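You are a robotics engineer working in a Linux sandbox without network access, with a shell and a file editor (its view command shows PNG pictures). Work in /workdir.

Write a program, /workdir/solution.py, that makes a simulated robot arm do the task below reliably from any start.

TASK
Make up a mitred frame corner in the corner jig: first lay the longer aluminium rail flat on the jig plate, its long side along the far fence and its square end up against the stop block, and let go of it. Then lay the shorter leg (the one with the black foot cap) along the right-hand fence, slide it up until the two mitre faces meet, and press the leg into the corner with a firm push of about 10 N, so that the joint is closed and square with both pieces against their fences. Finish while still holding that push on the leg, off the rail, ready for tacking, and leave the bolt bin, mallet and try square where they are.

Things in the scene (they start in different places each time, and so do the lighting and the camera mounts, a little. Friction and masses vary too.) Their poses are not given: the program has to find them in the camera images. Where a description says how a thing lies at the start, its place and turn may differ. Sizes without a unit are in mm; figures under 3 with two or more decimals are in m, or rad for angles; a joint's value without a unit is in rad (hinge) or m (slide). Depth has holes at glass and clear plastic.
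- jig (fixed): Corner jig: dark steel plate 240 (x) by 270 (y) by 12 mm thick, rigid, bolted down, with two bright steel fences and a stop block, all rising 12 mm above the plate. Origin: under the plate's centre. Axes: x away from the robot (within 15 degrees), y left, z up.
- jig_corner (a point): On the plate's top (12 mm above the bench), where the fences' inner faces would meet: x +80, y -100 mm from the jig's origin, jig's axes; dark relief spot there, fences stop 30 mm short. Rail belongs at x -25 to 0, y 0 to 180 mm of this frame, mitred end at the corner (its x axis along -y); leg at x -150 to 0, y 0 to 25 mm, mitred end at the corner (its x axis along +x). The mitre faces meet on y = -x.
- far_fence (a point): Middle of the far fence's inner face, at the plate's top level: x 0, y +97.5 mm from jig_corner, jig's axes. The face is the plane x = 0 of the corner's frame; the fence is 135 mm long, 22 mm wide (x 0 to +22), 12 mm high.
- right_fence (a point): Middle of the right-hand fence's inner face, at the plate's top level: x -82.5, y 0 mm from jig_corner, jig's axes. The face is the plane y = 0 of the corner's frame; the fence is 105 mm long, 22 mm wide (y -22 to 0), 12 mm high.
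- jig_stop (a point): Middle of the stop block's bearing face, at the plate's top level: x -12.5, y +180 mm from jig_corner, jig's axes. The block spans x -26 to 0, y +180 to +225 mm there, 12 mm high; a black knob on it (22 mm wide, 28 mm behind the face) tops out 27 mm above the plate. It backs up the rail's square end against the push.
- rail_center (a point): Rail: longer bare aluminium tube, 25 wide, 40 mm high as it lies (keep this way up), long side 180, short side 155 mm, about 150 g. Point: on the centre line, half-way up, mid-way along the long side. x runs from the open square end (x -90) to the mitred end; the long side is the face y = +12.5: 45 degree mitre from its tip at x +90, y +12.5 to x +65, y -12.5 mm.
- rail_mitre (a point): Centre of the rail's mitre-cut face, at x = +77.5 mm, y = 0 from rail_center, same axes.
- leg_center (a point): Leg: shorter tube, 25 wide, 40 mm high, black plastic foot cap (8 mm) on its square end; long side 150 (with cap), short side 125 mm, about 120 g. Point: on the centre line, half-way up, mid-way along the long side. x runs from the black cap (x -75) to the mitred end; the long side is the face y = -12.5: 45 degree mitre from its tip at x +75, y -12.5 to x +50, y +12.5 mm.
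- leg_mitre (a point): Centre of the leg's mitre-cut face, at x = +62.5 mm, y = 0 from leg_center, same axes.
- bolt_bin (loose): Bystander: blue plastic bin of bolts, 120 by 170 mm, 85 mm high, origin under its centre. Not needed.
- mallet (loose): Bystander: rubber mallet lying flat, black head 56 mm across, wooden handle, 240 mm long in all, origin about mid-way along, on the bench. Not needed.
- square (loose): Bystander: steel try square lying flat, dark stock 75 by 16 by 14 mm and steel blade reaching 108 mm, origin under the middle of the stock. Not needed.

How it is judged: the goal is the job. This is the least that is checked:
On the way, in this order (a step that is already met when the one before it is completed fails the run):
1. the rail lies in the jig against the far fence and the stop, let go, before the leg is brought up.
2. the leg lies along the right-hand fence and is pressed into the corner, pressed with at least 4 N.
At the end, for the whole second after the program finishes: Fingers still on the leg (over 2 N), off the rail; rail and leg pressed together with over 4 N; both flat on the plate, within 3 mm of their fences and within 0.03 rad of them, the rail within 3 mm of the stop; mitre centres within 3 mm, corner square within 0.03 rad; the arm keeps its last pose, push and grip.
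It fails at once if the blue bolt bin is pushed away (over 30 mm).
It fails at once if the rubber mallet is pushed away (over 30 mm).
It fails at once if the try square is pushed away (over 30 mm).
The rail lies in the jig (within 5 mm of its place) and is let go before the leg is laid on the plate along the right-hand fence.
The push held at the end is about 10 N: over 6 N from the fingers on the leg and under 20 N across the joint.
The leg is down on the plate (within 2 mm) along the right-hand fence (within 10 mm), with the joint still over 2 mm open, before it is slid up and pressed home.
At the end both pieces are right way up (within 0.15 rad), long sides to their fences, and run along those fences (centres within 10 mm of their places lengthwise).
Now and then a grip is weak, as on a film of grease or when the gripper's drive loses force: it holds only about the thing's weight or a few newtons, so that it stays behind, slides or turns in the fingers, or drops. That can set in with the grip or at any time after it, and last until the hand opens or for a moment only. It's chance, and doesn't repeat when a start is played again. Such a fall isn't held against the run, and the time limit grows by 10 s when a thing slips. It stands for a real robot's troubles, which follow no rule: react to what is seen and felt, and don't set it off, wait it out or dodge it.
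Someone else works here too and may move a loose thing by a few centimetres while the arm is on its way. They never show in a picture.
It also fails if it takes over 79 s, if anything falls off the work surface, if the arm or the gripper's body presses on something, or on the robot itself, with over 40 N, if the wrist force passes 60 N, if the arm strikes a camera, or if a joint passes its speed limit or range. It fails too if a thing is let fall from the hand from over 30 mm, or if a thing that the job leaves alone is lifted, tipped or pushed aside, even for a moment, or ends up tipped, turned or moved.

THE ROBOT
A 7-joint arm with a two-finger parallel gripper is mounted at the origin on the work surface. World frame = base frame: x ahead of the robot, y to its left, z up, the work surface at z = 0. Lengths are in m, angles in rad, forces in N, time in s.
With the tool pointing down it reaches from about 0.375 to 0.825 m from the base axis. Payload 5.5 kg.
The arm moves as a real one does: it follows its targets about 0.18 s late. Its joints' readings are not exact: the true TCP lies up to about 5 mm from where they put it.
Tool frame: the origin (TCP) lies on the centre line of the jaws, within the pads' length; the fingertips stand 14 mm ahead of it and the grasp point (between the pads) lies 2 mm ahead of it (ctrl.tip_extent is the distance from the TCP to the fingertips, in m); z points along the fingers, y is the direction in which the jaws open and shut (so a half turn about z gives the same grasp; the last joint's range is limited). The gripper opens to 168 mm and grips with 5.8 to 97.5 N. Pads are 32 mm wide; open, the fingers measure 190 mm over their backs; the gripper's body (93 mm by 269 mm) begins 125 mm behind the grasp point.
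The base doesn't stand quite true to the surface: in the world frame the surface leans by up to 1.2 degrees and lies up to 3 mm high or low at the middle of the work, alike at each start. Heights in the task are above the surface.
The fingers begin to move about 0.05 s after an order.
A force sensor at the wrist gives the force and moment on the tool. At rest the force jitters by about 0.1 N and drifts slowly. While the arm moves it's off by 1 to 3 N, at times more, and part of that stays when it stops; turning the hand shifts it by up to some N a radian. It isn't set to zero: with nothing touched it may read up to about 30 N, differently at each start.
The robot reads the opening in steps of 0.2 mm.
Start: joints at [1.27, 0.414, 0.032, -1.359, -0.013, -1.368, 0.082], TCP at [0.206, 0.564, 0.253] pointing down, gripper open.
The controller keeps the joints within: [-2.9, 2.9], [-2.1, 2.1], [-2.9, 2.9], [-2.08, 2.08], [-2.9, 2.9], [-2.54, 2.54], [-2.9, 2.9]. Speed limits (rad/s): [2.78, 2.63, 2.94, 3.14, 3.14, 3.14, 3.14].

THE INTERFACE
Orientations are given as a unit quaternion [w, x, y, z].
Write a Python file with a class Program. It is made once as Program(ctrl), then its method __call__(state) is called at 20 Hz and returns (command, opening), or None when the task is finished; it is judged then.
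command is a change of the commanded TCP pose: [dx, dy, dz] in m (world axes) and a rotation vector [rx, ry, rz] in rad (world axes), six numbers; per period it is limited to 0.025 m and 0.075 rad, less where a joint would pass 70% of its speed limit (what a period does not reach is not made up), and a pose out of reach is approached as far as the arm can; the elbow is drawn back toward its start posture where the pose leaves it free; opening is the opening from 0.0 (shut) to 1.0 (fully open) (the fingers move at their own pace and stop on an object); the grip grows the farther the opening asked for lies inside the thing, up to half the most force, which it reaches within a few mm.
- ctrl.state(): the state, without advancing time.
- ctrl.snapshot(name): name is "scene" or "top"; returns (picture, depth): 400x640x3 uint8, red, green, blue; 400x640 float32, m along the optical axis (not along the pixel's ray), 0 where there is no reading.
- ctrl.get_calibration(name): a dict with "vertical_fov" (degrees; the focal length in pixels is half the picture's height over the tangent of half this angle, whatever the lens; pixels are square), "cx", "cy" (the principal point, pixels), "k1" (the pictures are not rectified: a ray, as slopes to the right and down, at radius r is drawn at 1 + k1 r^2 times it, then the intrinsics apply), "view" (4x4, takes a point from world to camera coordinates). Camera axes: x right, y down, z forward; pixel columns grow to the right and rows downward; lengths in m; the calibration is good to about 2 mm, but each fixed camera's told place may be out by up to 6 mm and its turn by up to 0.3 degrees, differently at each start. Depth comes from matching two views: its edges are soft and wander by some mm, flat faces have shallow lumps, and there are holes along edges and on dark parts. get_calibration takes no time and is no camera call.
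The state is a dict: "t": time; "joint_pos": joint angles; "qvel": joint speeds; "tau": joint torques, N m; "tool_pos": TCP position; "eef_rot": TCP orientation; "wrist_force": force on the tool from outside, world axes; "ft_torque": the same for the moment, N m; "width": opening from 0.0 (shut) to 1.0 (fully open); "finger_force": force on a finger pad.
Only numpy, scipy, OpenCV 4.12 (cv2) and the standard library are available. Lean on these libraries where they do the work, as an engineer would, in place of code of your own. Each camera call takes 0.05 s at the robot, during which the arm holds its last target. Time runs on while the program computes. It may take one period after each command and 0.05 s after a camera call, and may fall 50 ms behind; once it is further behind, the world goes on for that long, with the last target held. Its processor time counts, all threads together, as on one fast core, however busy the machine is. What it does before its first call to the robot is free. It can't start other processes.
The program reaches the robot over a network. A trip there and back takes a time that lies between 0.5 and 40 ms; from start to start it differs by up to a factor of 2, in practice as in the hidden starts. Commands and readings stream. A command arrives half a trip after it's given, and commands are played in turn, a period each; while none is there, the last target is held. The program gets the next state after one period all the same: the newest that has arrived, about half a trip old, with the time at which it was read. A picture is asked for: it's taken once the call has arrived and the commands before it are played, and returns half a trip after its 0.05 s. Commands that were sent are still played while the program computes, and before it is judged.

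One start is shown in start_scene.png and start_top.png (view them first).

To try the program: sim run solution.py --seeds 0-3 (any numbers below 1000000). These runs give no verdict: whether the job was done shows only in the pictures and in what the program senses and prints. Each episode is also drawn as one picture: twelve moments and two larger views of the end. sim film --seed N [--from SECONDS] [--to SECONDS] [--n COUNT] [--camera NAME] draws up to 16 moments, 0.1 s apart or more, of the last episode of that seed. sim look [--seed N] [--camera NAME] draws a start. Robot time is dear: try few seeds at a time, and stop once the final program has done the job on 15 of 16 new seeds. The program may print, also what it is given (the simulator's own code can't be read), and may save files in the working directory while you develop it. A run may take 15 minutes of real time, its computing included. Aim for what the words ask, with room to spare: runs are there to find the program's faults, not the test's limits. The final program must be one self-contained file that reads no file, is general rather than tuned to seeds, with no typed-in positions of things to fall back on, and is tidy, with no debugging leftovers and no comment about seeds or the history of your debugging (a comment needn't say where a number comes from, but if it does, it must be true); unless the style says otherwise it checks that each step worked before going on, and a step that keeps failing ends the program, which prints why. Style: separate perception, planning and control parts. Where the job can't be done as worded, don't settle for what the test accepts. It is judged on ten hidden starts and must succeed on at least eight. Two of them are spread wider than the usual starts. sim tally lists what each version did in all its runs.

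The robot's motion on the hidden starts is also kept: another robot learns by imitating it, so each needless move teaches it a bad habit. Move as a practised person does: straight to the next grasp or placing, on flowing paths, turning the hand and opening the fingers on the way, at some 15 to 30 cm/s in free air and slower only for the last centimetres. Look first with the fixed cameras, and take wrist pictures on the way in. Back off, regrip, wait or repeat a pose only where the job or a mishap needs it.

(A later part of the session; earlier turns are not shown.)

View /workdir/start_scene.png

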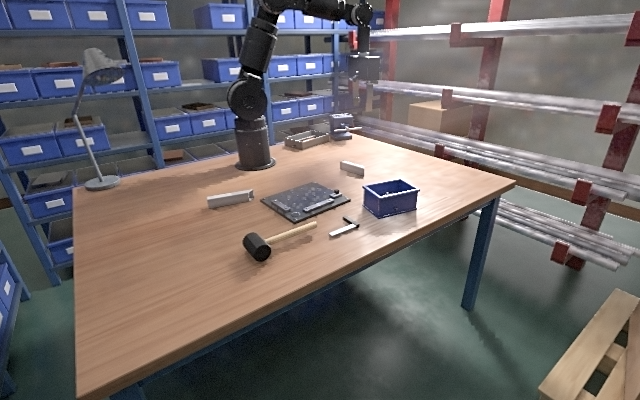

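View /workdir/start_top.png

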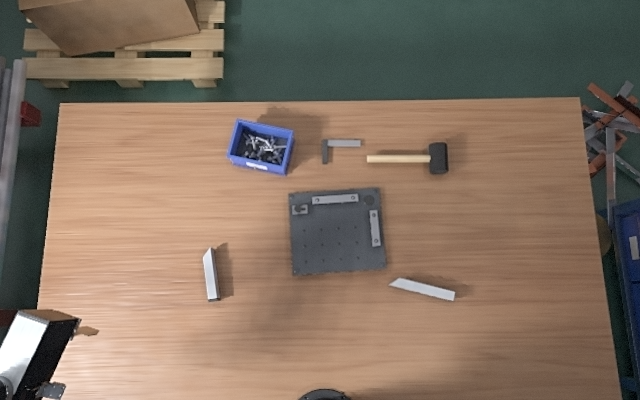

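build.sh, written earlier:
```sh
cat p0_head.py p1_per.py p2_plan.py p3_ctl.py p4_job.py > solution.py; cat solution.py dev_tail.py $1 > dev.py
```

```bash
cd /workdir; sh build.sh; wc -l p*.py solution.py; cat p0_head.py p1_per.py
```

```bash
cd /workdir; cat p2_plan.py p3_ctl.py
```

```bash
cd /workdir; cat p4_job.py; cat dev_tail.py; sim tally
```

```text
    98 p0_head.py
   400 p1_per.py
   155 p2_plan.py
   219 p3_ctl.py
   249 p4_job.py
    72 per.py
     6 pl.py
     7 pl2.py
    14 plot.py
    13 probe.py
     8 probe2.py
  1121 solution.py
  2362 total
"""Make up a mitred frame corner in the corner jig.

The fixed cameras locate the jig and the tubes to several millimetres; the
fences, the stop and the mitre are then found by touch.

All poses are in the bench frame (the base frame, leaned onto the bench) and
are five numbers: x, y, z, yaw, pitch. A tube's pose is that of the middle of
its underside; positive pitch lowers its mitred end.

Parts: the workpieces, perception, planning, control, the job.
"""
from collections import deque
from dataclasses import dataclass
from itertools import chain, product

import cv2
import numpy as np
from scipy.spatial import ConvexHull
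from scipy.spatial.transform import Rotation

cv2.setNumThreads(1)

MM = 1e-3
PERIOD = 0.05
X, Y, Z, YAW, PITCH = range(5)


class Mishap(Exception):
    """A step did not work; it may be tried again."""


class GiveUp(Exception):
    """The job cannot be carried on."""


def wrap(angle):
    return (angle + np.pi) % (2 * np.pi) - np.pi


def rotation(pose):
    cy, sy, cp, sp = np.cos(pose[YAW]), np.sin(pose[YAW]), np.cos(pose[PITCH]), np.sin(pose[PITCH])
    return np.array([[cy * cp, -sy, cy * sp], [sy * cp, cy, sy * sp], [-sp, 0.0, cp]])


def place(pose, points):
    """Points given in a thing's own frame, in the bench frame."""
    return np.asarray(points) @ rotation(pose).T + pose[:3]


def local(pose, points):
    """Points given in the bench frame, in a thing's own frame."""
    return (np.asarray(points) - pose[:3]) @ rotation(pose)


def at_height(polygon, z):
    return np.c_[polygon, np.full(len(polygon), z)]


def rectangle(x0, x1, y0, y1):
    return np.array([[x0, y0], [x1, y0], [x1, y1], [x0, y1]]) * MM


# ----------------------------------------------------------------------------
# The workpieces. The jig's pose is that of its corner point, on the plate.
# ----------------------------------------------------------------------------

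TUBE_WIDTH, TUBE_HEIGHT = 25 * MM, 40 * MM
PLATE_HEIGHT, FENCE_HEIGHT, KNOB_HEIGHT = 12 * MM, 12 * MM, 27 * MM
PLATE = rectangle(-200, 40, -35, 235)
FAR_FENCE = rectangle(0, 22, 30, 165)
RIGHT_FENCE = rectangle(-135, -30, -22, 0)
STOP_BLOCK = rectangle(-26, 0, 180, 225)
KNOB = rectangle(-24, -2, 197, 219)


@dataclass(frozen=True, eq=False)
class Tube:
    name: str
    length: float
    metal: np.ndarray   # outline of the bare metal, anticlockwise; the last edge is the square end
    capped: bool
    seat: tuple         # x, y, yaw of its place in the jig
    balance: float      # x of its centre of mass

    @property
    def footprint(self):
        return rectangle(-1, 1, -1, 1) / MM * [self.length / 2, TUBE_WIDTH / 2]

    def seat_pose(self, jig):
        return np.r_[place(jig, [*self.seat[:2], 0.0]), jig[YAW] + self.seat[2], 0.0]


RAIL = Tube("rail", 180 * MM, np.array([[-90, -12.5], [65, -12.5], [90, 12.5], [-90, 12.5]]) * MM,
            False, (-12.5 * MM, 90 * MM, -np.pi / 2), -6 * MM)
LEG = Tube("leg", 150 * MM, np.array([[-67, -12.5], [75, -12.5], [50, 12.5], [-67, 12.5]]) * MM,
           True, (-75 * MM, 12.5 * MM, 0.0), -5 * MM)


# ----------------------------------------------------------------------------
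# Perception
# ----------------------------------------------------------------------------

WORK_MIDDLE = 0.55      # x at which the bench is taken to lie at height zero
PLANAR = np.eye(5)[[X, Y, YAW]]


class Camera:
    """A pinhole camera with radial distortion."""

    def __init__(self, calibration, shape=(400, 640)):
        self.focal = shape[0] / 2 / np.tan(np.radians(calibration["vertical_fov"]) / 2)
        self.centre = np.array([calibration["cx"], calibration["cy"]])
        self.k1 = float(calibration["k1"])
        view = np.asarray(calibration["view"], float)
        self.axes = view[:3, :3]
        self.position = -self.axes.T @ view[:3, 3]
        pixels = np.dstack(np.meshgrid(np.arange(shape[1]), np.arange(shape[0])))
        drawn = rays = ((pixels - self.centre) / self.focal).astype(np.float32)
        for _ in range(3):
            rays = drawn / (1 + self.k1 * (rays[..., :1] ** 2 + rays[..., 1:] ** 2))
        self.rays = np.dstack([rays, np.ones(shape, np.float32)])

    def refer_to(self, axes, origin):
        """Express the camera's pose in another frame."""
        self.axes = self.axes @ axes
        self.position = (self.position - origin) @ axes

    def depth_of(self, points):
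        return (points - self.position) @ self.axes[2]

    def project(self, points):
        seen = (points - self.position) @ self.axes.T
        rays = seen[..., :2] / seen[..., 2:]
        return self.centre + self.focal * rays * (1 + self.k1 * (rays ** 2).sum(-1, keepdims=True))

    def cloud(self, depth, step):
        return (self.rays[::step, ::step] * depth[::step, ::step, None]) @ self.axes + self.position

    def on_level(self, rows, columns, z):
        """Where the pixels' rays meet the level plane at height z."""
        rays = self.rays[rows, columns] @ self.axes
        return (self.position + rays * (z - self.position[2]) / rays[..., 2:])[..., :2]


def fit_bench(points):
    """The bench's slopes along x and y and its height at the middle of the work."""
    x, y, z = points.reshape(-1, 3).T
    near = (abs(x - WORK_MIDDLE) < 0.35) & (abs(y) < 0.55) & (abs(z) < 0.035)
    terms, z = np.c_[x[near] - WORK_MIDDLE, y[near], np.ones(near.sum())], z[near]
    flat = np.ones(len(z), bool)
    for _ in range(5):
        plane = np.linalg.lstsq(terms[flat], z[flat], rcond=None)[0]
        error = z - terms @ plane
        flat = abs(error) < 2.2 * error[flat].std()
    return plane


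class Picture:
    def __init__(self, camera, colour, depth):
        self.camera, self.depth = camera, depth
        red, blue = colour[..., 0].astype(np.float32), colour[..., 2].astype(np.float32)
        self.metal = blue - abs(red - blue)     # high where both bright and colourless
        self.warmth = (red - blue) / (red + blue + 1)

    def heights(self, step):
        """Points seen, their heights taken from the bench as this picture has it."""
        points = self.camera.cloud(self.depth, step)
        slope_x, slope_y, level = fit_bench(points[::2, ::2])
        points[..., 2] -= slope_x * (points[..., 0] - WORK_MIDDLE) + slope_y * points[..., 1] + level
        points[self.depth[::step, ::step] == 0] = np.nan
        return points

    def hides(self, points):
        """Which points have something well in front of them."""
        depth = sample(self.depth, self.camera.project(points)[None], cv2.INTER_NEAREST)[0]
        return (depth > 0) & (depth < self.camera.depth_of(points) - 0.06)


def sample(image, pixels, interpolation=cv2.INTER_LINEAR):
    return cv2.remap(image, pixels.astype(np.float32, copy=False), None, interpolation,
                     borderMode=cv2.BORDER_REPLICATE)


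class Edges:
    """Probes across a model's visible edges: pairs of pixels, one to either side."""

    def __init__(self, camera, pose, fine=False):
        self.camera, self.pose = camera, pose
        self.gap, self.full_contrast = (0.7, 130) if fine else (1.1, 60)
        self.points, self.inner, self.outer, self.at_end = [], [], [], []

    def pixels(self, points):
        return self.camera.project(place(self.pose, points))

    def add(self, start, stop, at_end=False, skip=0.0):
        """An edge with the thing on its left; the outer probes skip a face `skip` pixels wide."""
        a, b = self.pixels(np.array([start, stop]))
        length = np.linalg.norm(b - a)
        if length < 1.5:
            return
        count = int(np.clip(length / 1.5, 3, 20))
        share = ((np.arange(count) + 0.5) / count)[:, None]
        outward = np.array([a[1] - b[1], b[0] - a[0]]) / length
        self.points.append(start + share * (stop - start))
        self.inner.append(np.tile(-self.gap * outward, (count, 1)))
        self.outer.append(np.tile((self.gap + skip) * outward, (count, 1)))
        self.at_end.append(np.full(count, at_end))

    def add_face(self, polygon, z):
        corners = at_height(polygon, z)
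        for start, stop in zip(corners, np.roll(corners, -1, 0)):
            self.add(start, stop)
        return self

    def add_tube(self, tube):
        """The top face's outline, and that of each side which shows as more than a sliver."""
        top, bottom = at_height(tube.metal, TUBE_HEIGHT), at_height(tube.metal, 0.0)
        upper, lower = self.pixels(top), self.pixels(bottom)
        along = np.roll(upper, -1, 0) - upper
        drop = lower - upper
        width = (along[:, 0] * drop[:, 1] - along[:, 1] * drop[:, 0]) / np.linalg.norm(along, axis=1)
        shows = width > 0
        shows[3] &= not tube.capped
        for i in range(4):
            j, at_end = (i + 1) % 4, i % 2 == 1
            sliver = shows[i] and width[i] < 3.5
            self.add(top[i], top[j], at_end, width[i] if sliver else 0.0)
            if shows[i] and not sliver:
                self.add(bottom[i], bottom[j], at_end)
            if shows[i] and not shows[i - 1]:
                self.add(top[i], bottom[i], True)
            if shows[i] and not shows[j]:
                self.add(bottom[j], top[j], True)
        return self

    def contrast(self, image, axes=PLANAR, moves=np.zeros((1, 3))):
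        """Each probe's contrast, -1 to 1, for each small move along the axes."""
        points = np.vstack(self.points)
        pixels = self.pixels(points)
        rates = np.array([self.camera.project(place(self.pose + 1e-4 * axis, points)) - pixels
                          for axis in axes]) / 1e-4
        moved = (pixels + np.tensordot(moves, rates, 1)).astype(np.float32)
        inner, outer = (sample(image, moved + np.vstack(side).astype(np.float32))
                        for side in (self.inner, self.outer))
        return np.tanh((inner - outer) / self.full_contrast)

    def best_move(self, image, axes, moves):
        score = self.contrast(image, axes, moves) @ np.where(np.concatenate(self.at_end), 2.0, 1.0)
        return self.pose + moves[score.argmax()] @ axes, score.max()


def align(image, edges_at, pose, reach, axes=PLANAR, rounds=5):
    """Move a model, within `reach` along each axis, until its edges lie on the image's."""
    moves = np.array(list(product(np.linspace(-1, 1, 7), repeat=len(axes)))) * reach
    for k in range(rounds):
        pose, _ = edges_at(pose, k > 0).best_move(image, axes, moves * 0.45 ** k)
    return pose


def align_tube(picture, tube, pose, reach=(9 * MM, 9 * MM, 0.06), axes=PLANAR, rounds=4):
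    return align(picture.metal, lambda at, fine: Edges(picture.camera, at, fine).add_tube(tube),
                 pose, reach, axes, rounds)


def tube_match(picture, tube, pose):
    """Mean contrast along the unhidden sides and ends of a tube at this pose, and the share unhidden."""
    edges = Edges(picture.camera, pose).add_tube(tube)
    contrast, at_end = edges.contrast(picture.metal)[0], np.concatenate(edges.at_end)
    seen = ~picture.hides(place(pose, np.vstack(edges.points)))
    sides, ends = (contrast[part].sum() / max(part.sum(), 1) for part in (seen & ~at_end, seen & at_end))
    return sides, ends, seen.mean()


def blobs(mask, camera, z, min_pixels, max_pixels):
    """Centre, length, width and heading of each patch of a mask, taken to lie at height z."""
    count, labels, stats, _ = cv2.connectedComponentsWithStats(mask.astype(np.uint8))
    for label in range(1, count):
        left, top, width, height, area = stats[label]
        if min_pixels < area < max_pixels:
            rows, columns = np.nonzero(labels[top:top + height, left:left + width] == label)
            points = camera.on_level(rows + top, columns + left, z) / MM
            centre, size, angle = cv2.minAreaRect(points.astype(np.float32))
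            yield (np.array(centre) * MM, max(size) * MM, min(size) * MM,
                   np.radians(angle + 90 * (size[1] > size[0])))


def opened(mask, size):
    return cv2.morphologyEx(mask.astype(np.uint8), cv2.MORPH_OPEN, np.ones((size, size), np.uint8))


class Overview(Picture):
    """A picture from the top camera, in which things are found without a first guess."""

    def __init__(self, camera, colour, depth):
        super().__init__(camera, colour, depth)
        self.points = self.heights(2)
        height = self.points[..., 2]
        bench = abs(height) < 4 * MM
        self.wood_warmth = np.median(self.warmth[::2, ::2][bench])
        self.wood_blue = np.median(colour[::2, ::2, 2][bench])
        self.low = cv2.resize((~(abs(height - 0.025) > 0.055)).astype(np.uint8), depth.shape[::-1]) > 0
        self.greyness = 1 - abs(cv2.GaussianBlur(self.warmth, (0, 0), 0.8)) / self.wood_warmth

    def find_jig(self):
        def fences(pose, fine=False):
            edges = Edges(self.camera, pose, fine)
            return edges.add_face(FAR_FENCE, FENCE_HEIGHT).add_face(RIGHT_FENCE, FENCE_HEIGHT)

        best, best_match = None, 0.3
        for greyness in (0.55, 0.75):
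            grey = cv2.medianBlur(((self.greyness > greyness) & self.low).astype(np.uint8), 5)
            for centre, length, width, heading in blobs(opened(grey, 25), self.camera, PLATE_HEIGHT, 3000, 14000):
                if width < 0.2 or length > 0.33:
                    continue
                pose = np.r_[centre, PLATE_HEIGHT, wrap(4 * heading) / 4, 0.0]
                pose[:3] = place(pose, [*-PLATE.mean(0), 0.0])
                pose = align(self.metal, fences, pose, (12 * MM, 12 * MM, 0.06), rounds=6)
                match = fences(pose).contrast(self.metal).mean()
                if match > best_match:
                    best, best_match = pose, match
            if best is not None:
                break
        return best

    def covered(self, bodies):
        """A mask of the pixels taken up by convex bodies, each given by its corners."""
        mask = np.zeros(self.metal.shape, np.uint8)
        for corners in bodies:
            cv2.fillConvexPoly(mask, cv2.convexHull(np.round(self.camera.project(corners)).astype(np.int32)), 1)
        return cv2.dilate(mask, np.ones((3, 3), np.uint8))

    def misfit(self, tube, pose, known):
        """Pixels that contradict a pose: dull ones on the top face, unexplained bright ones around it."""
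        corners = self.camera.project(prism(pose, tube.metal, TUBE_HEIGHT))
        pixels = np.dstack(np.meshgrid(*map(np.arange, np.floor(corners.min(0)) - 6, corners.max(0) + 7)))
        metal = sample(self.metal, pixels)
        top, depth_inside = inset(corners[:4], pixels) > 0.7, inset(corners, pixels)
        around = (depth_inside < -0.7) & (depth_inside > -5) & (sample(known, pixels) == 0)
        bright, dull = np.median(metal[top]), np.median(metal[around])
        if bright < 1.25 * self.wood_blue or bright < dull + 25:
            return np.inf
        level = (metal - dull) / (bright - dull)
        return (level[top] < 0.65).sum() + (level[around] > 0.65).sum()

    def guesses(self, tube, known):
        """Centres and headings of bright, colourless patches of a tube's size."""
        for brightness, left_out in product((1.5, 1.25, 1.75), (known, 0)):
            bright = (self.greyness > 0.5) & (self.metal > brightness * self.wood_blue) & self.low & (left_out == 0)
            for centre, length, width, heading in blobs(opened(bright, 3), self.camera, TUBE_HEIGHT, 200, 1200):
                if -20 * MM < length - np.ptp(tube.metal[:, 0]) < 22 * MM and 16 * MM < width < 45 * MM:
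                    yield np.r_[centre, 0.0, heading, 0.0]
                    yield np.r_[centre, 0.0, wrap(heading + np.pi), 0.0]

    def find_tube(self, tube, jig, others, hint=None):
        """The pose of a tube lying the right way up, or None."""
        known = self.covered([prism(jig, part, FENCE_HEIGHT) for part in (FAR_FENCE, RIGHT_FENCE, STOP_BLOCK)]
                             + [prism(pose, other.metal, TUBE_HEIGHT) for other, pose in others.items()])
        for guess in chain([] if hint is None else [hint], self.guesses(tube, known)):
            pose = align_tube(self, tube, resting_pose(tube, guess, jig))
            on_fence = within(FAR_FENCE, local(jig, pose[:3]), 2 * MM) and abs(np.sin(pose[YAW] - jig[YAW])) > 0.99
            if not on_fence and self.misfit(tube, pose, known) < 8 and min(tube_match(self, tube, pose)[:2]) > 0.4:
                return pose
        return None


def prism(pose, polygon, height):
    """The corners of an upright prism, those of its top first."""
    return place(pose, np.vstack([at_height(polygon, height), at_height(polygon, 0.0)]))


def inset(corners, pixels):
    """How far each pixel lies inside the convex hull of some corners."""
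    faces = ConvexHull(corners).equations
    return -(pixels @ faces[:, :2].T + faces[:, 2]).max(-1)


def jig_height(jig, points):
    """Height of the jig, or of the bench, under points."""
    points = local(jig, points)
    raised = within(FAR_FENCE, points) | within(RIGHT_FENCE, points) | within(STOP_BLOCK, points)
    return (PLATE_HEIGHT * within(PLATE, points) + FENCE_HEIGHT * raised
            + (KNOB_HEIGHT - FENCE_HEIGHT) * within(KNOB, points))


def resting_pose(tube, pose, jig):
    """The height and pitch at which a tube at this place rests on the bench and the jig."""
    x = np.linspace(-0.5, 0.5, 31) * (tube.length - 24 * MM)
    ground = jig_height(jig, place(pose, np.c_[x, np.zeros((len(x), 2))]))
    pitches = np.linspace(-0.3, 0.3, 61)
    heights = (ground + pitches[:, None] * x).max(1)
    best = (heights - pitches * tube.balance).argmin()
    return np.array([pose[X], pose[Y], heights[best], pose[YAW], pitches[best]])


def within(box, points, margin=0.0):
    points = np.asarray(points)[..., :2]
    return ((points > box.min(0) - margin) & (points < box.max(0) + margin)).all(-1)


def search_tube(picture, tube, pose):
    """The best fit of a tube within several centimetres of a pose."""
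    sight = pose[:2] - picture.camera.position[:2]
    sight /= np.linalg.norm(sight)
    axes = np.array([[*sight, 0, 0, 0], [-sight[1], sight[0], 0, 0, 0]])
    moves = np.array(list(product(np.arange(-72, 73, 9), np.arange(-66, 67, 6)))) * MM
    fits = [Edges(picture.camera, pose + [0, 0, 0, turn, 0]).add_tube(tube).best_move(picture.metal, axes, moves)
            for turn in np.linspace(-0.7, 0.7, 15)]
    return align_tube(picture, tube, max(fits, key=lambda fit: fit[1])[0], (9 * MM, 9 * MM, 0.1))


class Eyes:
    """Both cameras, and what they have shown of the bench, the jig and the tubes."""

    def __init__(self, ctrl):
        self.ctrl = ctrl
        self.top, self.scene = (Camera(ctrl.get_calibration(name)) for name in ("top", "scene"))
        self.bench_axes, self.bench_origin = np.eye(3), np.zeros(3)
        self.jig, self.clutter = None, None
        self.poses = {}         # where each tube that is not in the hand lies
        self.scene_bias = {}    # the scene camera's fit of a tube less the top camera's

    def survey(self):
        """Measure the bench's lean and find everything, with the arm still out of the way."""
        top, scene = self.ctrl.snapshot("top"), self.ctrl.snapshot("scene")
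        slope_x, slope_y, _ = np.mean([fit_bench(self.top.cloud(top[1], 4)),
                                       fit_bench(self.scene.cloud(scene[1], 4))], 0)
        self.bench_axes = Rotation.from_rotvec([slope_y, -slope_x, 0.0]).as_matrix()
        self.bench_origin = np.array([0.0, 0.0, -slope_x * WORK_MIDDLE])
        for camera in (self.top, self.scene):
            camera.refer_to(self.bench_axes, self.bench_origin)

        view = Overview(self.top, *top)
        for retries_left in (3, 2, 1, 0):
            self.jig = view.find_jig() if self.jig is None else self.jig
            if self.jig is not None and all([tube in self.poses or self.find(view, tube) for tube in (RAIL, LEG)]):
                break
            if not retries_left:
                raise GiveUp("the jig and both tubes could not all be found")
            view = self.overview()
        self.clutter = self.other_things(view)
        self.register(Picture(self.scene, *scene))

    def overview(self):
        return Overview(self.top, *self.ctrl.snapshot("top"))

    def side_view(self):
        return Picture(self.scene, *self.ctrl.snapshot("scene"))

    def find(self, view, tube):
        others = {other: pose for other, pose in self.poses.items() if other is not tube}
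        pose = view.find_tube(tube, self.jig, others, self.poses.get(tube))
        if pose is not None:
            self.poses[tube] = pose
        return pose is not None

    def other_things(self, view):
        """Points on whatever stands on the bench besides the jig and the tubes."""
        points = view.points.copy()
        points[..., 2] = cv2.medianBlur(np.nan_to_num(points[..., 2]).astype(np.float32), 3)
        points = points[(points[..., 2] > 15 * MM) & (points[..., 2] < 0.11) & np.isfinite(points[..., 0])]
        known = within(PLATE, local(self.jig, points), 8 * MM) & (points[:, 2] < 0.055)
        for tube, pose in self.poses.items():
            known |= within(tube.footprint, local(pose, points), 14 * MM)
        return points[~known]

    def register(self, picture):
        """Shift the scene camera's picture to agree with the top camera on the tubes."""
        fits = {tube: search_tube(picture, tube, pose) for tube, pose in self.poses.items()}
        shifts = {tube: self.scene.project(fit[:3]) - self.scene.project(self.poses[tube][:3])
                  for tube, fit in fits.items() if is_plain(picture, tube, fit)}
        shifts = {tube: shift for tube, shift in shifts.items() if abs(shift).max() < 5}
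        if shifts:
            self.scene.centre = self.scene.centre + np.mean(list(shifts.values()), 0)
        for tube in shifts:
            self.scene_bias[tube] = align_tube(picture, tube, self.poses[tube]) - self.poses[tube]

    def glance(self, tube):
        """Check a lying tube from the side. Returns whether it has moved, or None if it is not seen."""
        picture, bias = self.side_view(), self.scene_bias.get(tube, np.zeros(5))
        expected = self.poses[tube] + bias
        fit = search_tube(picture, tube, expected)
        if not is_plain(picture, tube, fit):
            return None
        ends = np.array([[-0.5, 0, 0], [0.5, 0, 0]]) * tube.length
        shifts = self.scene.project(place(fit, ends)) - self.scene.project(place(expected, ends))
        limit = 1.0 if tube in self.scene_bias else 2.5     # pixels
        moved = bool(abs(shifts.mean(0)).max() > limit or abs(shifts).max() > 2 * limit)
        if moved:
            self.poses[tube] = resting_pose(tube, fit - bias, self.jig)
        return moved


def is_plain(picture, tube, pose):
    """Whether a tube plainly shows at this pose."""
    sides, ends, unhidden = tube_match(picture, tube, pose)
    return sides > 0.3 and sides + ends > 0.6 and unhidden > 0.4
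```

```text
# ----------------------------------------------------------------------------
# Planning
# ----------------------------------------------------------------------------

MAX_OPENING, FINGER_THICKNESS, PAD_WIDTH, TIP_EXTENT = 168 * MM, 11 * MM, 32 * MM, 14 * MM
TIP_HEIGHT = 22 * MM        # fingertips above a tube's underside: clear of the fences
GRIP_HEIGHT = TIP_HEIGHT + TIP_EXTENT
TRAVEL_SPEED, VERTICAL_SPEED, TURN_SPEED = 0.28, 0.16, 1.3
INNER_REACH = 0.40


@dataclass
class Grip:
    """How the hand sits on a tube: over its centre of mass, one way round or the other."""
    tube: Tube
    turn: float     # 0 or a half turn

    def hand(self, tube_pose):
        """The hand's pose for the tube's, its yaw within a half turn of the arm's bearing."""
        position = place(tube_pose, [self.tube.balance, 0.0, GRIP_HEIGHT])
        yaw = bearing(position) + wrap(tube_pose[YAW] + self.turn - bearing(position))
        return np.r_[position, yaw, np.cos(self.turn) * tube_pose[PITCH]]

    def tube_pose(self, hand):
        pose = np.r_[hand[:3], hand[YAW] - self.turn, np.cos(self.turn) * hand[PITCH]]
        return np.r_[place(pose, [-self.tube.balance, 0.0, -GRIP_HEIGHT]), pose[3:]]

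    @property
    def footprint(self):
        """The tube's outline in the hand's frame."""
        return self.tube.footprint - [self.tube.balance * np.cos(self.turn), 0.0]


def bearing(position):
    return np.arctan2(position[Y], position[X])


def travel_time(start, goal):
    turn = goal[YAW] - start[YAW]
    wrist_turn = turn - (bearing(goal) - bearing(start))
    return max(np.linalg.norm(goal[:2] - start[:2]) / TRAVEL_SPEED,
               np.hypot(turn, goal[PITCH] - start[PITCH]) / TURN_SPEED, abs(wrist_turn) / 1.7)


def choose_grip(tube, poses, jig, hand):
    """Of the two ways round, the grip that makes for the least turning and keeps the wrist off its limit."""
    def cost(grip, start):
        pick, seat = grip.hand(poses[grip.tube]), grip.hand(grip.tube.seat_pose(jig))
        total = (travel_time(start, pick) + travel_time(pick, seat) + 0.2 * abs(pick[YAW] - start[YAW])
                 + 4 * max(abs(pick[YAW] - bearing(pick)) - 2.6, 0.0)
                 + 7 * max(abs(seat[YAW] - bearing(seat)) - 2.1, 0.0))
        if grip.tube is RAIL:
            total += min(cost(Grip(LEG, turn), seat) for turn in (0.0, np.pi))
        return total

    return min((Grip(tube, turn) for turn in (0.0, np.pi)), key=lambda grip: cost(grip, hand))


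def fill(box, spacing=8 * MM):
    """Points covering a box."""
    x, y = (np.linspace(a, b, int((b - a) / spacing) + 2) for a, b in zip(box.min(0), box.max(0)))
    return at_height(np.array(list(product(x, y))), 0.0)


def finger_footprint(opening):
    return rectangle(-1, 1, -1, 1) / MM * [PAD_WIDTH / 2, opening / 2 + FINGER_THICKNESS]


class Terrain:
    """A height map of what stands on the bench, each thing widened by a margin."""
    CELL, ORIGIN, SHAPE = 5 * MM, np.array([-0.1, -0.9]), (240, 360)

    def __init__(self, jig, tubes, clutter, margin, clutter_margin):
        parts = [(jig, PLATE, 0.0), (jig, FAR_FENCE, FENCE_HEIGHT), (jig, RIGHT_FENCE, FENCE_HEIGHT),
                 (jig, STOP_BLOCK, FENCE_HEIGHT), (jig, KNOB, KNOB_HEIGHT)]
        parts += [(pose, tube.footprint, TUBE_HEIGHT) for tube, pose in tubes.items()]
        known, other = np.zeros((2, *self.SHAPE), np.float32)
        for pose, polygon, height in sorted(parts, key=lambda part: part[0][Z] + part[2]):
            corners = place(pose, at_height(polygon, height))
            cv2.fillConvexPoly(known, np.c_[self.cells(corners)[::-1]].astype(np.int32), float(corners[:, 2].max()))
        np.maximum.at(other, self.cells(clutter), clutter[:, 2].astype(np.float32))
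        self.heights = np.maximum(self.widened(known, margin), self.widened(other, clutter_margin))

    def widened(self, heights, margin):
        size = 2 * round(margin / self.CELL) + 1
        return cv2.dilate(heights, cv2.getStructuringElement(cv2.MORPH_ELLIPSE, (size, size)))

    def cells(self, points):
        index = np.clip(np.round((points[:, :2] - self.ORIGIN) / self.CELL), 0, np.array(self.SHAPE) - 1)
        return tuple(index.astype(int).T)

    def under(self, pose, points):
        return self.heights[self.cells(place(pose, points))].max()


def choose_opening(hand, terrain):
    """The widest useful opening at which the fingers come down clear of the tube's neighbours."""
    for opening in np.array([84, 72, 60]) * MM:
        if terrain.under(hand, fill(finger_footprint(opening))) < hand[Z] - TIP_EXTENT - 5 * MM:
            return opening
    return 50 * MM


def progress(duration, ramp=9):
    """Shares of a move done at each period: steady for about `duration`, eased in and out."""
    speed = np.convolve(np.ones(max(int(np.ceil(duration / PERIOD)), 1)), np.hanning(ramp + 2)[1:-1])
    return np.cumsum(speed) / speed.sum()


def straight_path(start, goal, speed=VERTICAL_SPEED, ramp=7):
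    duration = max(np.linalg.norm(goal[:3] - start[:3]) / speed, np.linalg.norm(goal[3:] - start[3:]) / 0.6)
    return start + progress(duration, ramp)[:, None] * (goal - start)


def blend(first, second, overlap):
    """Two paths in turn, the second begun `overlap` periods before the first has ended."""
    path = np.vstack([first, np.tile(first[-1], (len(second) - overlap, 1))])
    path[-len(second):] += second - first[-1]
    return path


def arched_path(start, goal, terrain, footprint, hang):
    """Rise, cross and descend in one flowing move, overlapped as far as the terrain allows.

    `footprint` is the outline of what is carried, in the hand's frame, and
    `hang` the height the TCP must keep above the terrain under it.
    """
    share = np.r_[0.0, progress(travel_time(start, goal))]
    level = start + share[:, None] * (goal - start)
    radius = np.linalg.norm(level[:, :2], axis=1)
    bow = np.sin(np.pi * share)
    shortfall = (min(INNER_REACH, radius[0], radius[-1]) - radius) / np.maximum(bow, 0.3)
    level[:, :2] *= (1 + max(shortfall.max(), 0.0) * bow / radius)[:, None]

    points = fill(footprint)
    sweep = np.linalg.norm(goal[:2] - start[:2]) + np.abs(footprint).max() * abs(goal[YAW] - start[YAW])
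    need = np.array([terrain.under(pose, points) for pose in level]) + hang
    need = np.minimum.reduce([need, start[Z] + 3 * sweep * share, goal[Z] + 3 * sweep * (1 - share)]) - 2 * MM
    top = max(need.max() + 4 * MM, start[Z], goal[Z])

    def heights(near_z, needed):
        """The climb away from one end, begun as few periods ahead of the crossing as will clear."""
        climb = near_z + (top - near_z) * np.r_[0.0, progress((top - near_z) / VERTICAL_SPEED, 7)]
        z = np.r_[climb, np.full(len(needed), top)]
        lead = next(k for k in range(len(climb)) if (z[k:k + len(needed)] >= needed).all())
        return z, lead

    (rise, lead), (fall, lag) = heights(start[Z], need), heights(goal[Z], need[::-1])
    count = max(lead + len(level) + lag, np.argmax(rise > top - 1e-6) + np.argmax(fall > top - 1e-6) + 1)
    path = level[np.clip(np.arange(count) - lead, 0, len(level) - 1)]
    rise, fall = (np.r_[z, np.full(count, top)][:count] for z in (rise, fall))
    path[:, Z] = rise + fall[::-1] - top
    return path[1:]


# ----------------------------------------------------------------------------
# Control. Motions are generators that yield one command per period.
# ----------------------------------------------------------------------------

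# Openings asked for. The arm is very stiff, so a lighter grip, in which the
# tube can give, is what limits the force where the tube meets bench or plate.
FIRM_GRIP = TUBE_WIDTH - 5 * MM
MEDIUM_GRIP = TUBE_WIDTH - 0.35 * MM     # about 15 N
LIGHT_GRIP = TUBE_WIDTH - 0.1 * MM      # about 6 N
RELEASE_OPENING = 52 * MM
KNOCK_FORCE = 16.0
UP = np.array([0.0, 0.0, 1.0])


def shifted(pose, offset):
    return pose + np.r_[offset, 0.0, 0.0]


class Arm:
    """Turns poses in the bench frame into commands, and the state into bench-frame readings."""

    def __init__(self, axes, origin, state):
        self.axes, self.origin, self.state = axes, origin, state
        self.opening = self.width
        self.target = np.zeros(5)
        self.adopt_pose()
        self.recent_targets = deque([self.target] * 8, maxlen=8)
        self.recent_forces = deque([self.raw_force], maxlen=6)
        self.force_zero = self.raw_force

    def update(self, state):
        self.state = state
        self.recent_forces.append(self.raw_force)

    def adopt_pose(self):
        """Take the pose that the arm has settled in for its target."""
        self.target, self.target_orientation = self.pose, self.orientation

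    def correct(self, offset):
        """Take on that things are felt this far from where the cameras put them."""
        self.origin = self.origin + self.axes @ offset
        self.target = shifted(self.target, -offset)
        self.recent_targets.extend([self.target] * self.recent_targets.maxlen)

    @property
    def orientation(self):
        return Rotation.from_quat(self.state["eef_rot"], scalar_first=True)

    @property
    def pose(self):
        pointing = self.orientation.as_matrix()[:, 0] @ self.axes
        yaw = self.target[YAW] + wrap(np.arctan2(pointing[Y], pointing[X]) - self.target[YAW])
        return np.r_[(self.state["tool_pos"] - self.origin) @ self.axes, yaw, -np.arcsin(pointing[Z])]

    @property
    def raw_force(self):
        return self.state["wrist_force"] @ self.axes

    @property
    def force(self):
        return self.raw_force - self.force_zero

    @property
    def width(self):
        return self.state["width"] * MAX_OPENING

    @property
    def gripping(self):
        return abs(self.width - TUBE_WIDTH) < 2.5 * MM

    def check_grip(self):
        if self.width < TUBE_WIDTH - 2.5 * MM:
            raise Mishap("there is no tube between the fingers")

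    def zero_force(self):
        """Zero the force on the last readings, unless they show that something is being touched."""
        reading = np.median(self.recent_forces, 0)
        if np.linalg.norm(reading - self.force_zero) < 4.0:
            self.force_zero = reading

    def command(self, pose):
        orientation = Rotation.from_matrix(self.axes @ rotation(pose) @ np.diag([1.0, -1.0, -1.0]))
        change = np.r_[self.axes @ (pose[:3] - self.target[:3]), (orientation * self.target_orientation.inv()).as_rotvec()]
        self.target, self.target_orientation = np.array(pose), orientation
        self.recent_targets.append(self.target)
        return change, float(self.opening / MAX_OPENING)

    def hold(self, periods):
        for _ in range(periods):
            yield self.command(self.target)

    def follow(self, path, holding=False, max_force=KNOCK_FORCE):
        """Follow a path in free air, watching for a knock and for losing what is held."""
        for pose in path:
            if holding and self.width < TUBE_WIDTH - 2.5 * MM:
                yield from self.brake()
                raise Mishap("the tube slipped out of the fingers")
            heading = self.recent_targets[-3][:3] - self.recent_targets[-6][:3]
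            distance = np.linalg.norm(heading)
            if distance > 1 * MM and -self.force @ heading > max_force * distance:
                yield from self.recoil()
                raise Mishap("the hand knocked into something")
            if np.linalg.norm(self.force) < 6.0:
                self.force_zero = self.force_zero + 0.1 * self.force
            yield self.command(pose)

    def brake(self):
        step = self.recent_targets[-1] - self.recent_targets[-2]
        for share in (0.75, 0.5, 0.25):
            yield self.command(self.target + share * step * [1, 1, step[Z] > 0, 1, 1])

    def recoil(self):
        """Take the target back to where the arm was before it met something."""
        for pose in np.linspace(self.target, self.recent_targets[0], 5)[1:]:
            yield self.command(pose)
        yield from self.hold(5)

    def make_up(self, holding=False):
        """Make up any part of a finished move that the joints' limits cut short."""
        for _ in range(3):
            for _ in range(10):
                error = abs(self.pose - self.target)
                if error[:2].max() < 7 * MM and error[YAW] < (0.012 if holding else 0.06):
                    return
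                yield from self.hold(1)
            goal = self.target
            self.adopt_pose()
            yield from self.follow(straight_path(self.target, goal), holding)
        raise Mishap("the arm cannot reach its goal")

    def close(self):
        self.opening = MEDIUM_GRIP
        for period in range(30):
            yield from self.hold(1)
            if self.width < TUBE_WIDTH + 0.6 * MM and self.state["finger_force"] > 3.0:
                self.opening = LIGHT_GRIP
                return
            if period > 14:
                self.opening = FIRM_GRIP
            self.check_grip()
        raise Mishap("the fingers did not get a hold on the tube's sides")

    def release(self):
        self.opening = max(self.opening, RELEASE_OPENING)
        for _ in range(12):
            if self.width > min(TUBE_WIDTH + 4 * MM, self.opening - 4 * MM):
                return
            yield from self.hold(1)


class Feeler:
    """Advances along one direction until the tube bears on something, then keeps a set force.

    The arm lags its target, so on contact the target is taken back to where
    it was some periods before. From there the force is trimmed slowly and
    with a dead band, since the joints' friction makes a brisk loop hunt.
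    It goes faster over a first stretch, `clear`, in which no contact is expected.
    """
    FRICTION = 0.4          # share of a crosswise force that may be felt along the direction
    STIFFNESS = 4.5e3       # N/m, of the arm at rest

    def __init__(self, direction, speed, reach, force, band, gain=0.35 * MM, touch=1.8, clear=0.0):
        self.direction, self.top_speed, self.reach, self.clear = direction, speed, reach, clear
        self.force, self.band, self.gain, self.touch = force, band, gain, touch
        self.speed, self.travel, self.felt = speed, 0.0, 0.0
        self.history = deque([0.0] * 5, maxlen=5)
        self.contact = 0        # periods in contact without a break
        self.first_touch = None

    def advance(self, force, pose):
        self.felt = -force @ self.direction
        crosswise = np.linalg.norm(force + self.felt * self.direction)
        if self.felt > (0.5 * self.touch if self.contact else self.touch + self.FRICTION * crosswise):
            if not self.contact:
                self.travel = min(self.travel, self.history[0] + (self.force - self.band) / self.STIFFNESS)
            if self.first_touch is None:
                self.first_touch = pose
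            error = self.force - self.felt
            self.travel += PERIOD * self.gain * (error - np.clip(error, -self.band, self.band))
            self.speed, self.contact = 0.0, self.contact + 1
        else:
            self.speed, self.contact = min(self.speed + self.top_speed / 60, self.top_speed), 0
            self.travel += PERIOD * self.speed * np.clip(1 + (self.clear - self.travel) / (6 * MM), 1.0, 2.2)
        self.travel = min(self.travel, self.reach)
        self.history.append(self.travel)
        return self.travel * self.direction

    @property
    def spent(self):
        return self.history[0] >= self.reach


def side_feeler(direction, reach):
    """Feels for a fence or the stop and then rests lightly against it."""
    return Feeler(direction, 0.014, reach, force=4.0, band=1.5)


def plate_feeler(reach, touch):
    return Feeler(-UP, 0.007, reach, force=3.0, band=2.0, gain=0.15 * MM, touch=touch)


def feel(arm, base, feelers):
    """One period of compliant motion about a base pose."""
    arm.check_grip()
    force, pose = arm.force, arm.pose
    return arm.command(shifted(base, sum(feeler.advance(force, pose) for feeler in feelers)))


def feel_for(arm, base, sought, kept=()):
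    """Advance the sought feelers until each has made contact. Returns False if one runs out of reach."""
    missing = list(sought)
    for _ in range(100):
        yield feel(arm, base, (*sought, *kept))
        missing = [feeler for feeler in missing if feeler.contact < 3]
        if not missing or any(feeler.spent for feeler in missing):
            break
    return not missing
```

```text
# ----------------------------------------------------------------------------
# The job
# ----------------------------------------------------------------------------

CLEARANCE = 14 * MM         # kept under a carried tube
FENCE_GAP = 14 * MM         # room left for the cameras' and the arm's errors when a tube is brought down
STOP_GAP = 19 * MM
RUN_UP = 37 * MM            # the leg is laid down this far short of the corner
HEEL_PITCH = 0.085          # the rail comes in square end first, its mitre above the right-hand fence
PUSH = 10.0
MAX_TRIES = 6


class Job:
    def __init__(self, ctrl):
        self.eyes = Eyes(ctrl)
        self.arm = None
        self.grip = None            # set while a tube is in the hand
        self.picked_at = None
        self.rail = "loose"         # then "laid", "felt" if it met fence, stop and plate, and "seen" in place
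        self.stand_off = 0.0        # extra room left at the jig once a tube has not gone in

    def run(self, state):
        self.eyes.survey()
        self.arm = Arm(self.eyes.bench_axes, self.eyes.bench_origin, state)
        for tries in range(MAX_TRIES):
            try:
                if tries:
                    yield from self.recover()
                if self.rail == "loose":
                    yield from self.pick(RAIL)
                    yield from self.seat_rail()
                yield from self.pick(LEG)
                yield from self.fit_leg()
                return
            except Mishap as mishap:
                trouble = f"{mishap} (at {self.arm.state['t']:.1f} s)"
                print(f"Mishap: {trouble}.")
        raise GiveUp(f"{MAX_TRIES} tries failed; in the last, {trouble}")

    def terrain(self, margin=12 * MM, clutter_margin=35 * MM, without=None):
        tubes = {tube: pose for tube, pose in self.eyes.poses.items() if tube is not without}
        return Terrain(self.eyes.jig, tubes, self.eyes.clutter, margin, clutter_margin)

    def empty_path(self, goal, opening):
        return arched_path(self.arm.target, goal, self.terrain(), finger_footprint(opening), TIP_EXTENT + 25 * MM)

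    def pick(self, tube):
        """Go to a tube and grip it, looking again on the way down in case it has been moved."""
        arm, eyes = self.arm, self.eyes
        for look_again in (True, False):
            grip = choose_grip(tube, eyes.poses, eyes.jig, arm.target)
            goal = grip.hand(eyes.poses[tube])
            opening = choose_opening(goal, self.terrain(8 * MM, 8 * MM, without=tube))
            path = self.empty_path(goal, opening)
            clear = np.flatnonzero(path[:, Z] > goal[Z] + TUBE_HEIGHT - TIP_HEIGHT + 14 * MM)
            first, last = (clear[0], clear[-1] + 1) if len(clear) else (0, 0)
            yield from arm.follow(path[:first])
            arm.opening = opening
            yield from arm.follow(path[first:last])
            if not (look_again and last > first + 8 and eyes.glance(tube)):
                yield from arm.follow(path[last:])
                break
        if tube is LEG:
            self.check_rail()
        yield from arm.make_up()
        yield from arm.close()
        self.grip, self.picked_at = grip, eyes.poses.pop(tube)

    def carry(self, above, down, landing_grip, landing_force=8.0):
        """Carry the tube to a pose above the jig and on, more slowly, down to another."""
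        arm, grip = self.arm, self.grip
        path = arched_path(arm.target, grip.hand(above), self.terrain(), grip.footprint, GRIP_HEIGHT + CLEARANCE)
        descent = straight_path(path[-1], grip.hand(down), 0.045)
        path = blend(path, descent, 4)
        lifted, landing = 5, len(path) - len(descent)
        yield from arm.follow(path[:lifted], holding=True)
        arm.opening = FIRM_GRIP
        yield from arm.follow(path[lifted:landing], holding=True)
        arm.opening = landing_grip
        yield from arm.follow(path[landing:], holding=True, max_force=landing_force)
        yield from arm.make_up(holding=True)
        arm.zero_force()

    def let_go(self, pose):
        yield from self.arm.release()
        self.eyes.poses[self.grip.tube], self.grip = pose, None

    def seat_rail(self):
        """Bring the rail to the far fence and the stop by touch, lay it flat and let go."""
        arm = self.arm
        to_fence, to_stop, _ = rotation(self.eyes.jig).T
        seat = RAIL.seat_pose(self.eyes.jig)
        fence_gap, stop_gap = FENCE_GAP + self.stand_off, STOP_GAP + self.stand_off

        def heel_at(height, pitch=HEEL_PITCH):
            rise = height + RAIL.length / 2 * np.sin(pitch)
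            return shifted(seat, rise * UP - fence_gap * to_fence - stop_gap * to_stop) - [0, 0, 0, 0, pitch]

        yield from self.carry(heel_at(FENCE_HEIGHT + 10 * MM), heel_at(5 * MM), FIRM_GRIP)
        base = arm.target
        guides = side_feeler(to_fence, fence_gap + 20 * MM), side_feeler(to_stop, stop_gap + 24 * MM)
        if not (yield from feel_for(arm, base, guides)):
            raise Mishap("the rail did not meet both the fence and the stop")
        arm.opening = LIGHT_GRIP
        for base in straight_path(base, self.grip.hand(heel_at(2 * MM, 0.0)), 0.035):
            yield feel(arm, base, guides)
        on_plate = yield from feel_for(arm, base, (plate_feeler(7 * MM, touch=3.0),), guides)
        offset = (arm.pose[:3] - seat[:3]) @ to_fence
        yield from self.let_go(seat)
        if on_plate and abs(offset) < FENCE_GAP:
            arm.correct(offset * to_fence)
        self.rail = "felt" if on_plate else "laid"

    def judge_rail(self):
        seat, pose = RAIL.seat_pose(self.eyes.jig), self.eyes.poses[RAIL]
        in_place = np.linalg.norm(pose[:3] - seat[:3]) < 4 * MM and abs(wrap(pose[YAW] - seat[YAW])) < 0.04
        self.rail = "seen" if in_place else "loose"

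    def check_rail(self):
        """See that the rail lies in its place; where the arm hides it, what was felt has to do."""
        if self.rail == "seen":
            return
        view = self.eyes.overview()
        if self.eyes.find(view, RAIL):
            self.judge_rail()
        elif tube_match(view, RAIL, self.eyes.poses[RAIL])[2] > 0.98:
            self.rail = "laid"
        if self.rail not in ("seen", "felt"):
            raise Mishap("the rail is not seen lying in its place")

    def fit_leg(self):
        """Lay the leg along the right-hand fence, slide it up to the rail and press it home."""
        arm = self.arm
        to_corner, from_fence, _ = rotation(self.eyes.jig).T
        gap = FENCE_GAP + self.stand_off
        landing = shifted(LEG.seat_pose(self.eyes.jig), gap * from_fence - (RUN_UP + 2 * self.stand_off) * to_corner)
        yield from self.carry(shifted(landing, (FENCE_HEIGHT + 10 * MM) * UP), shifted(landing, 4 * MM * UP), LIGHT_GRIP)
        base = arm.target
        for _ in range(4):
            plate, fence = guides = plate_feeler(9 * MM, touch=1.2), side_feeler(-from_fence, gap + 20 * MM)
            if (yield from feel_for(arm, base, guides)):
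                if plate.first_touch[Z] > landing[Z] + GRIP_HEIGHT + 7 * MM:
                    raise Mishap("the leg came down on something")
                if (yield from self.press_home(base, guides)):
                    return
            elif not plate.spent:
                raise Mishap("the leg did not meet the fence")
            print(f"The leg slides in the fingers (at {arm.state['t']:.1f} s); gripping it afresh.")
            base = shifted(self.grip.hand(landing), (arm.pose[:3] - landing[:3]) @ from_fence * from_fence)
            yield from arm.release()
            yield from arm.follow(straight_path(arm.target, base, 0.1))
            yield from arm.hold(4)
            arm.zero_force()
            yield from arm.close()
        raise Mishap("the leg keeps sliding in the fingers")

    def press_home(self, base, guides):
        """Slide the leg up and build the push. Returns False if the leg slides in the fingers instead."""
        arm = self.arm
        to_corner = rotation(self.eyes.jig)[:, X]
        to_go = (self.grip.hand(LEG.seat_pose(self.eyes.jig)) - base)[:3] @ to_corner
        push = Feeler(to_corner, 0.016, to_go + 20 * MM, force=PUSH, band=0.5, touch=2.2, clear=to_go - 11 * MM)
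        felt, reached = deque(maxlen=12), deque(maxlen=12)
        while not push.spent:
            yield feel(arm, base, (*guides, push))
            felt.append(push.felt)
            reached.append(arm.pose[:3] @ push.direction)
            if push.contact < felt.maxlen:
                continue
            arm.opening = MEDIUM_GRIP
            if reached[-1] - reached[0] > 1 * MM and max(felt) < 0.75 * PUSH and push.contact > 24:
                return False
            slack = 1 + push.contact / 80
            if (len(felt) >= 6 and abs(np.array(felt)[-6:] - PUSH).max() < slack
                    and all(guide.felt < 7 * slack for guide in guides)):
                if (yield from self.push_holds(push.direction, 1.5 * slack)):
                    return True
                felt.clear()
        return False

    def push_holds(self, direction, slack):
        """Whether the push stays as it is with the target left alone."""
        times, felt = np.arange(18) * PERIOD, []
        for _ in times:
            yield from self.arm.hold(1)
            felt.append(-self.arm.force @ direction)
            if abs(felt[-1] - PUSH) > slack + 0.5:
                return False
        trend = np.polyfit(times[4:], felt[4:], 1)
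        return abs(np.polyval(trend, times[-1] + 1.2) - PUSH) < slack

    def recover(self):
        """Get the hand empty and the tubes' poses known again."""
        arm, eyes = self.arm, self.eyes
        if self.grip is None:
            yield from arm.release()
        elif arm.gripping:
            self.stand_off = 5 * MM
            yield from self.set_down()
        else:
            tube, lost_at = self.grip.tube, self.grip.tube_pose(arm.pose)
            left_behind = np.linalg.norm(lost_at[:2] - self.picked_at[:2]) < 0.07
            yield from self.let_go(self.picked_at if left_behind else resting_pose(tube, lost_at, eyes.jig))
            if left_behind and eyes.glance(tube) is False:
                return
        yield from self.look_from_above()
        self.judge_rail()

    def set_down(self):
        """Put the held tube down on the clear part of the plate."""
        arm, jig, tube = self.arm, self.eyes.jig, self.grip.tube
        spot = np.r_[place(jig, np.array([-110, 115, 0] if tube is RAIL else [-150, 60, 0]) * MM), tube.seat_pose(jig)[3:]]
        yield from self.carry(shifted(spot, 22 * MM * UP), shifted(spot, 3 * MM * UP), LIGHT_GRIP, 25.0)
        yield from feel_for(arm, arm.target, (plate_feeler(7 * MM, touch=3.0),))
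        yield from self.let_go(spot)

    def look_from_above(self):
        """Swing the arm out of the top camera's way and find both tubes."""
        arm, eyes = self.arm, self.eyes
        bearings = [bearing(pose) for pose in eyes.poses.values()]
        sides = sorted((min(bearings) - 0.7, max(bearings) + 0.7), key=lambda side: abs(side - bearing(arm.target)))
        missing = [RAIL, LEG]
        for side in sides:
            wrist = np.clip(arm.target[YAW] - bearing(arm.target), -2.0, 2.0)
            aside = np.r_[0.5 * np.cos(side), 0.5 * np.sin(side), 0.14, side + wrist, 0.0]
            yield from arm.follow(self.empty_path(aside, arm.opening))
            view = eyes.overview()
            missing = [tube for tube in missing if not eyes.find(view, tube)]
            if not missing:
                return
        raise GiveUp(f"the {missing[0].name} is not to be seen lying the right way up")


class Program:
    def __init__(self, ctrl):
        self.job = Job(ctrl)
        self.steps = None

    def __call__(self, state):
        if self.steps is None:
            self.steps = self.job.run(state)
        else:
            self.job.arm.update(state)
        try:
            return next(self.steps, None)
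        except GiveUp as reason:
            print(f"Stopped: {reason}.")
            return None

# ---- development wrapper ----
import pickle, os, traceback, time
np.set_printoptions(precision=1,suppress=True,linewidth=200,floatmode='fixed')
_P=Program
class _C:
    def __init__(s,c): s.c=c; s.pics=[]; s.cal={}
    def snapshot(s,n):
        a=s.c.snapshot(n); s.pics.append((n,s.c.state(),a[0],a[1].astype(np.float16))); return a
    def get_calibration(s,n): s.cal[n]=s.c.get_calibration(n); return s.cal[n]
    def __getattr__(s,k): return getattr(s.c,k)
def _spy(name):
    f=getattr(Eyes,name)
    def g(s,*a):
        before=s.poses.get(a[0]) if name!='find' else None
        if name=='see_held':
            got=[]; fn=a[1]; a=(a[0],lambda st:(got.append(fn(st)),got[0])[1])
        r=f(s,*a); tb=[x for x in a if isinstance(x,Tube)][0]
        extra=((s.poses[tb]-before)*1e3,) if name=='glance' and r else ''
        if name=='find' and r: extra=(s.poses[tb]*1e3,'vs seat',local(tb.seat_pose(s.jig),s.poses[tb][:3])*1e3,round(wrap(s.poses[tb][YAW]-tb.seat_pose(s.jig)[YAW]),3))
        print('%.2f'%s.ctrl.state()['t'],name,tb.name,r*1e3 if isinstance(r,np.ndarray) else r,*extra)
        _EV.append((len(s.ctrl.pics)-1,name,tb.name,got if name=='see_held' else [],r,before,s.poses.get(tb)))
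        return r
    setattr(Eyes,name,g)
_EV=[]
for _n in ('glance','find'): _spy(_n)
FAULT=None; INSPECT=True
class Program(_P):
    def __init__(s,ctrl):
        s.c=_C(ctrl); super().__init__(s.c); s.log=[]; s.after=None; s.mem={}
    def inspect(s):
        j=s.job; a=j.arm; e=j.eyes
        if j.grip is None: return
        a.opening=.045; yield from a.hold(5); e.poses[LEG]=LEG.seat_pose(e.jig)
        side=bearing(a.target)-.75
        yield from a.follow(j.empty_path(np.r_[.5*np.cos(side),.5*np.sin(side),.14,a.target[YAW]-.5,0],.045),max_force=99)
        v=e.overview(); e.find(v,RAIL); e.find(v,LEG)
    def tag(s):
        g=s.steps; names=[]
        while g is not None and getattr(g,'gi_frame',None) is not None:
            names.append('%s:%d'%(g.gi_code.co_name,g.gi_frame.f_lineno)); g=g.gi_yieldfrom
        return names
    def __call__(s,st):
        a=s.job.arm; r=None
        if s.after is None:
            try: r=super().__call__(st)
            except Exception: traceback.print_exc()
            a=s.job.arm
            if r is None: s.after=0; print('END %.2f'%st['t'])
            elif FAULT: r=FAULT(s,st,r)
        if s.after is not None and a is not None and s.after<24:
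            s.after+=1; a.update(st); r=a.command(a.target)
        if r is None and a is not None and INSPECT:
            if 'g' not in s.mem: s.mem['n']=len(s.log); s.mem['g']=s.inspect()
            a.update(st); r=next(s.mem['g'],None)
            if r is not None: return r
        if r is None:
            e=s.job.eyes
            if a is not None:
                R=rotation(e.jig); F=np.array([l['F'] for l in s.log[-24:]])@R
                print('after end: F min',F.min(0),'max',F.max(0),'ff',st['finger_force'])
            s.c.snapshot('scene')
            name='/workdir/data/run_%d_%d.pkl'%(int(time.time()*10)%10**7,os.getpid()); print(name)
            pickle.dump(dict(log=s.log,pics=s.c.pics[:30],cal=s.c.cal,jig=e.jig,ev=_EV,axes=e.bench_axes,origin=e.bench_origin,centre=e.scene.centre),open(name,'wb'))
            return None
        s.log.append(dict(t=st['t'],tag=s.tag(),target=a.target.copy(),pose=a.pose,F=a.force,M=st['ft_torque'],w=a.width,ff=st['finger_force'],q=st['joint_pos']))
        return r
version 1, probe.py: 12 runs, on seeds 0-11; peak wrist force 0 N, highest fall 0 mm, largest shift of a thing to be left alone 0 mm
version 2, exp1.py: 1 runs, on seeds 0; peak wrist force 24 N, highest fall 0 mm, largest shift of a thing to be left alone 0 mm
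version 3, exp1.py: 1 runs, on seeds 0; peak wrist force 24 N, highest fall 0 mm, largest shift of a thing to be left alone 0 mm
version 4, exp2.py: 1 runs, on seeds 0; peak wrist force 26 N, highest fall 0 mm, largest shift of a thing to be left alone 0 mm
version 5, dev.py: 2 runs, on seeds 0-1; peak wrist force 46 N, highest fall 0 mm, largest shift of a thing to be left alone 0 mm
version 6, dev.py: 4 runs, on seeds 2-5; peak wrist force 32 N, highest fall 0 mm, largest shift of a thing to be left alone 0 mm
version 7, dev.py: 4 runs, on seeds 2-5; peak wrist force 52 N, highest fall 0 mm, largest shift of a thing to be left alone 0 mm
version 8, dev.py: 4 runs, on seeds 6-9; peak wrist force 48 N, highest fall 0 mm, largest shift of a thing to be left alone 0 mm
version 9, dev.py: 4 runs, on seeds 8-11; peak wrist force 28 N, highest fall 1 mm, largest shift of a thing to be left alone 0 mm
version 10, probe2.py: 40 runs, on seeds 12-51; peak wrist force 0 N, highest fall 0 mm, largest shift of a thing to be left alone 0 mm
The program as it stands hasn't run.
```

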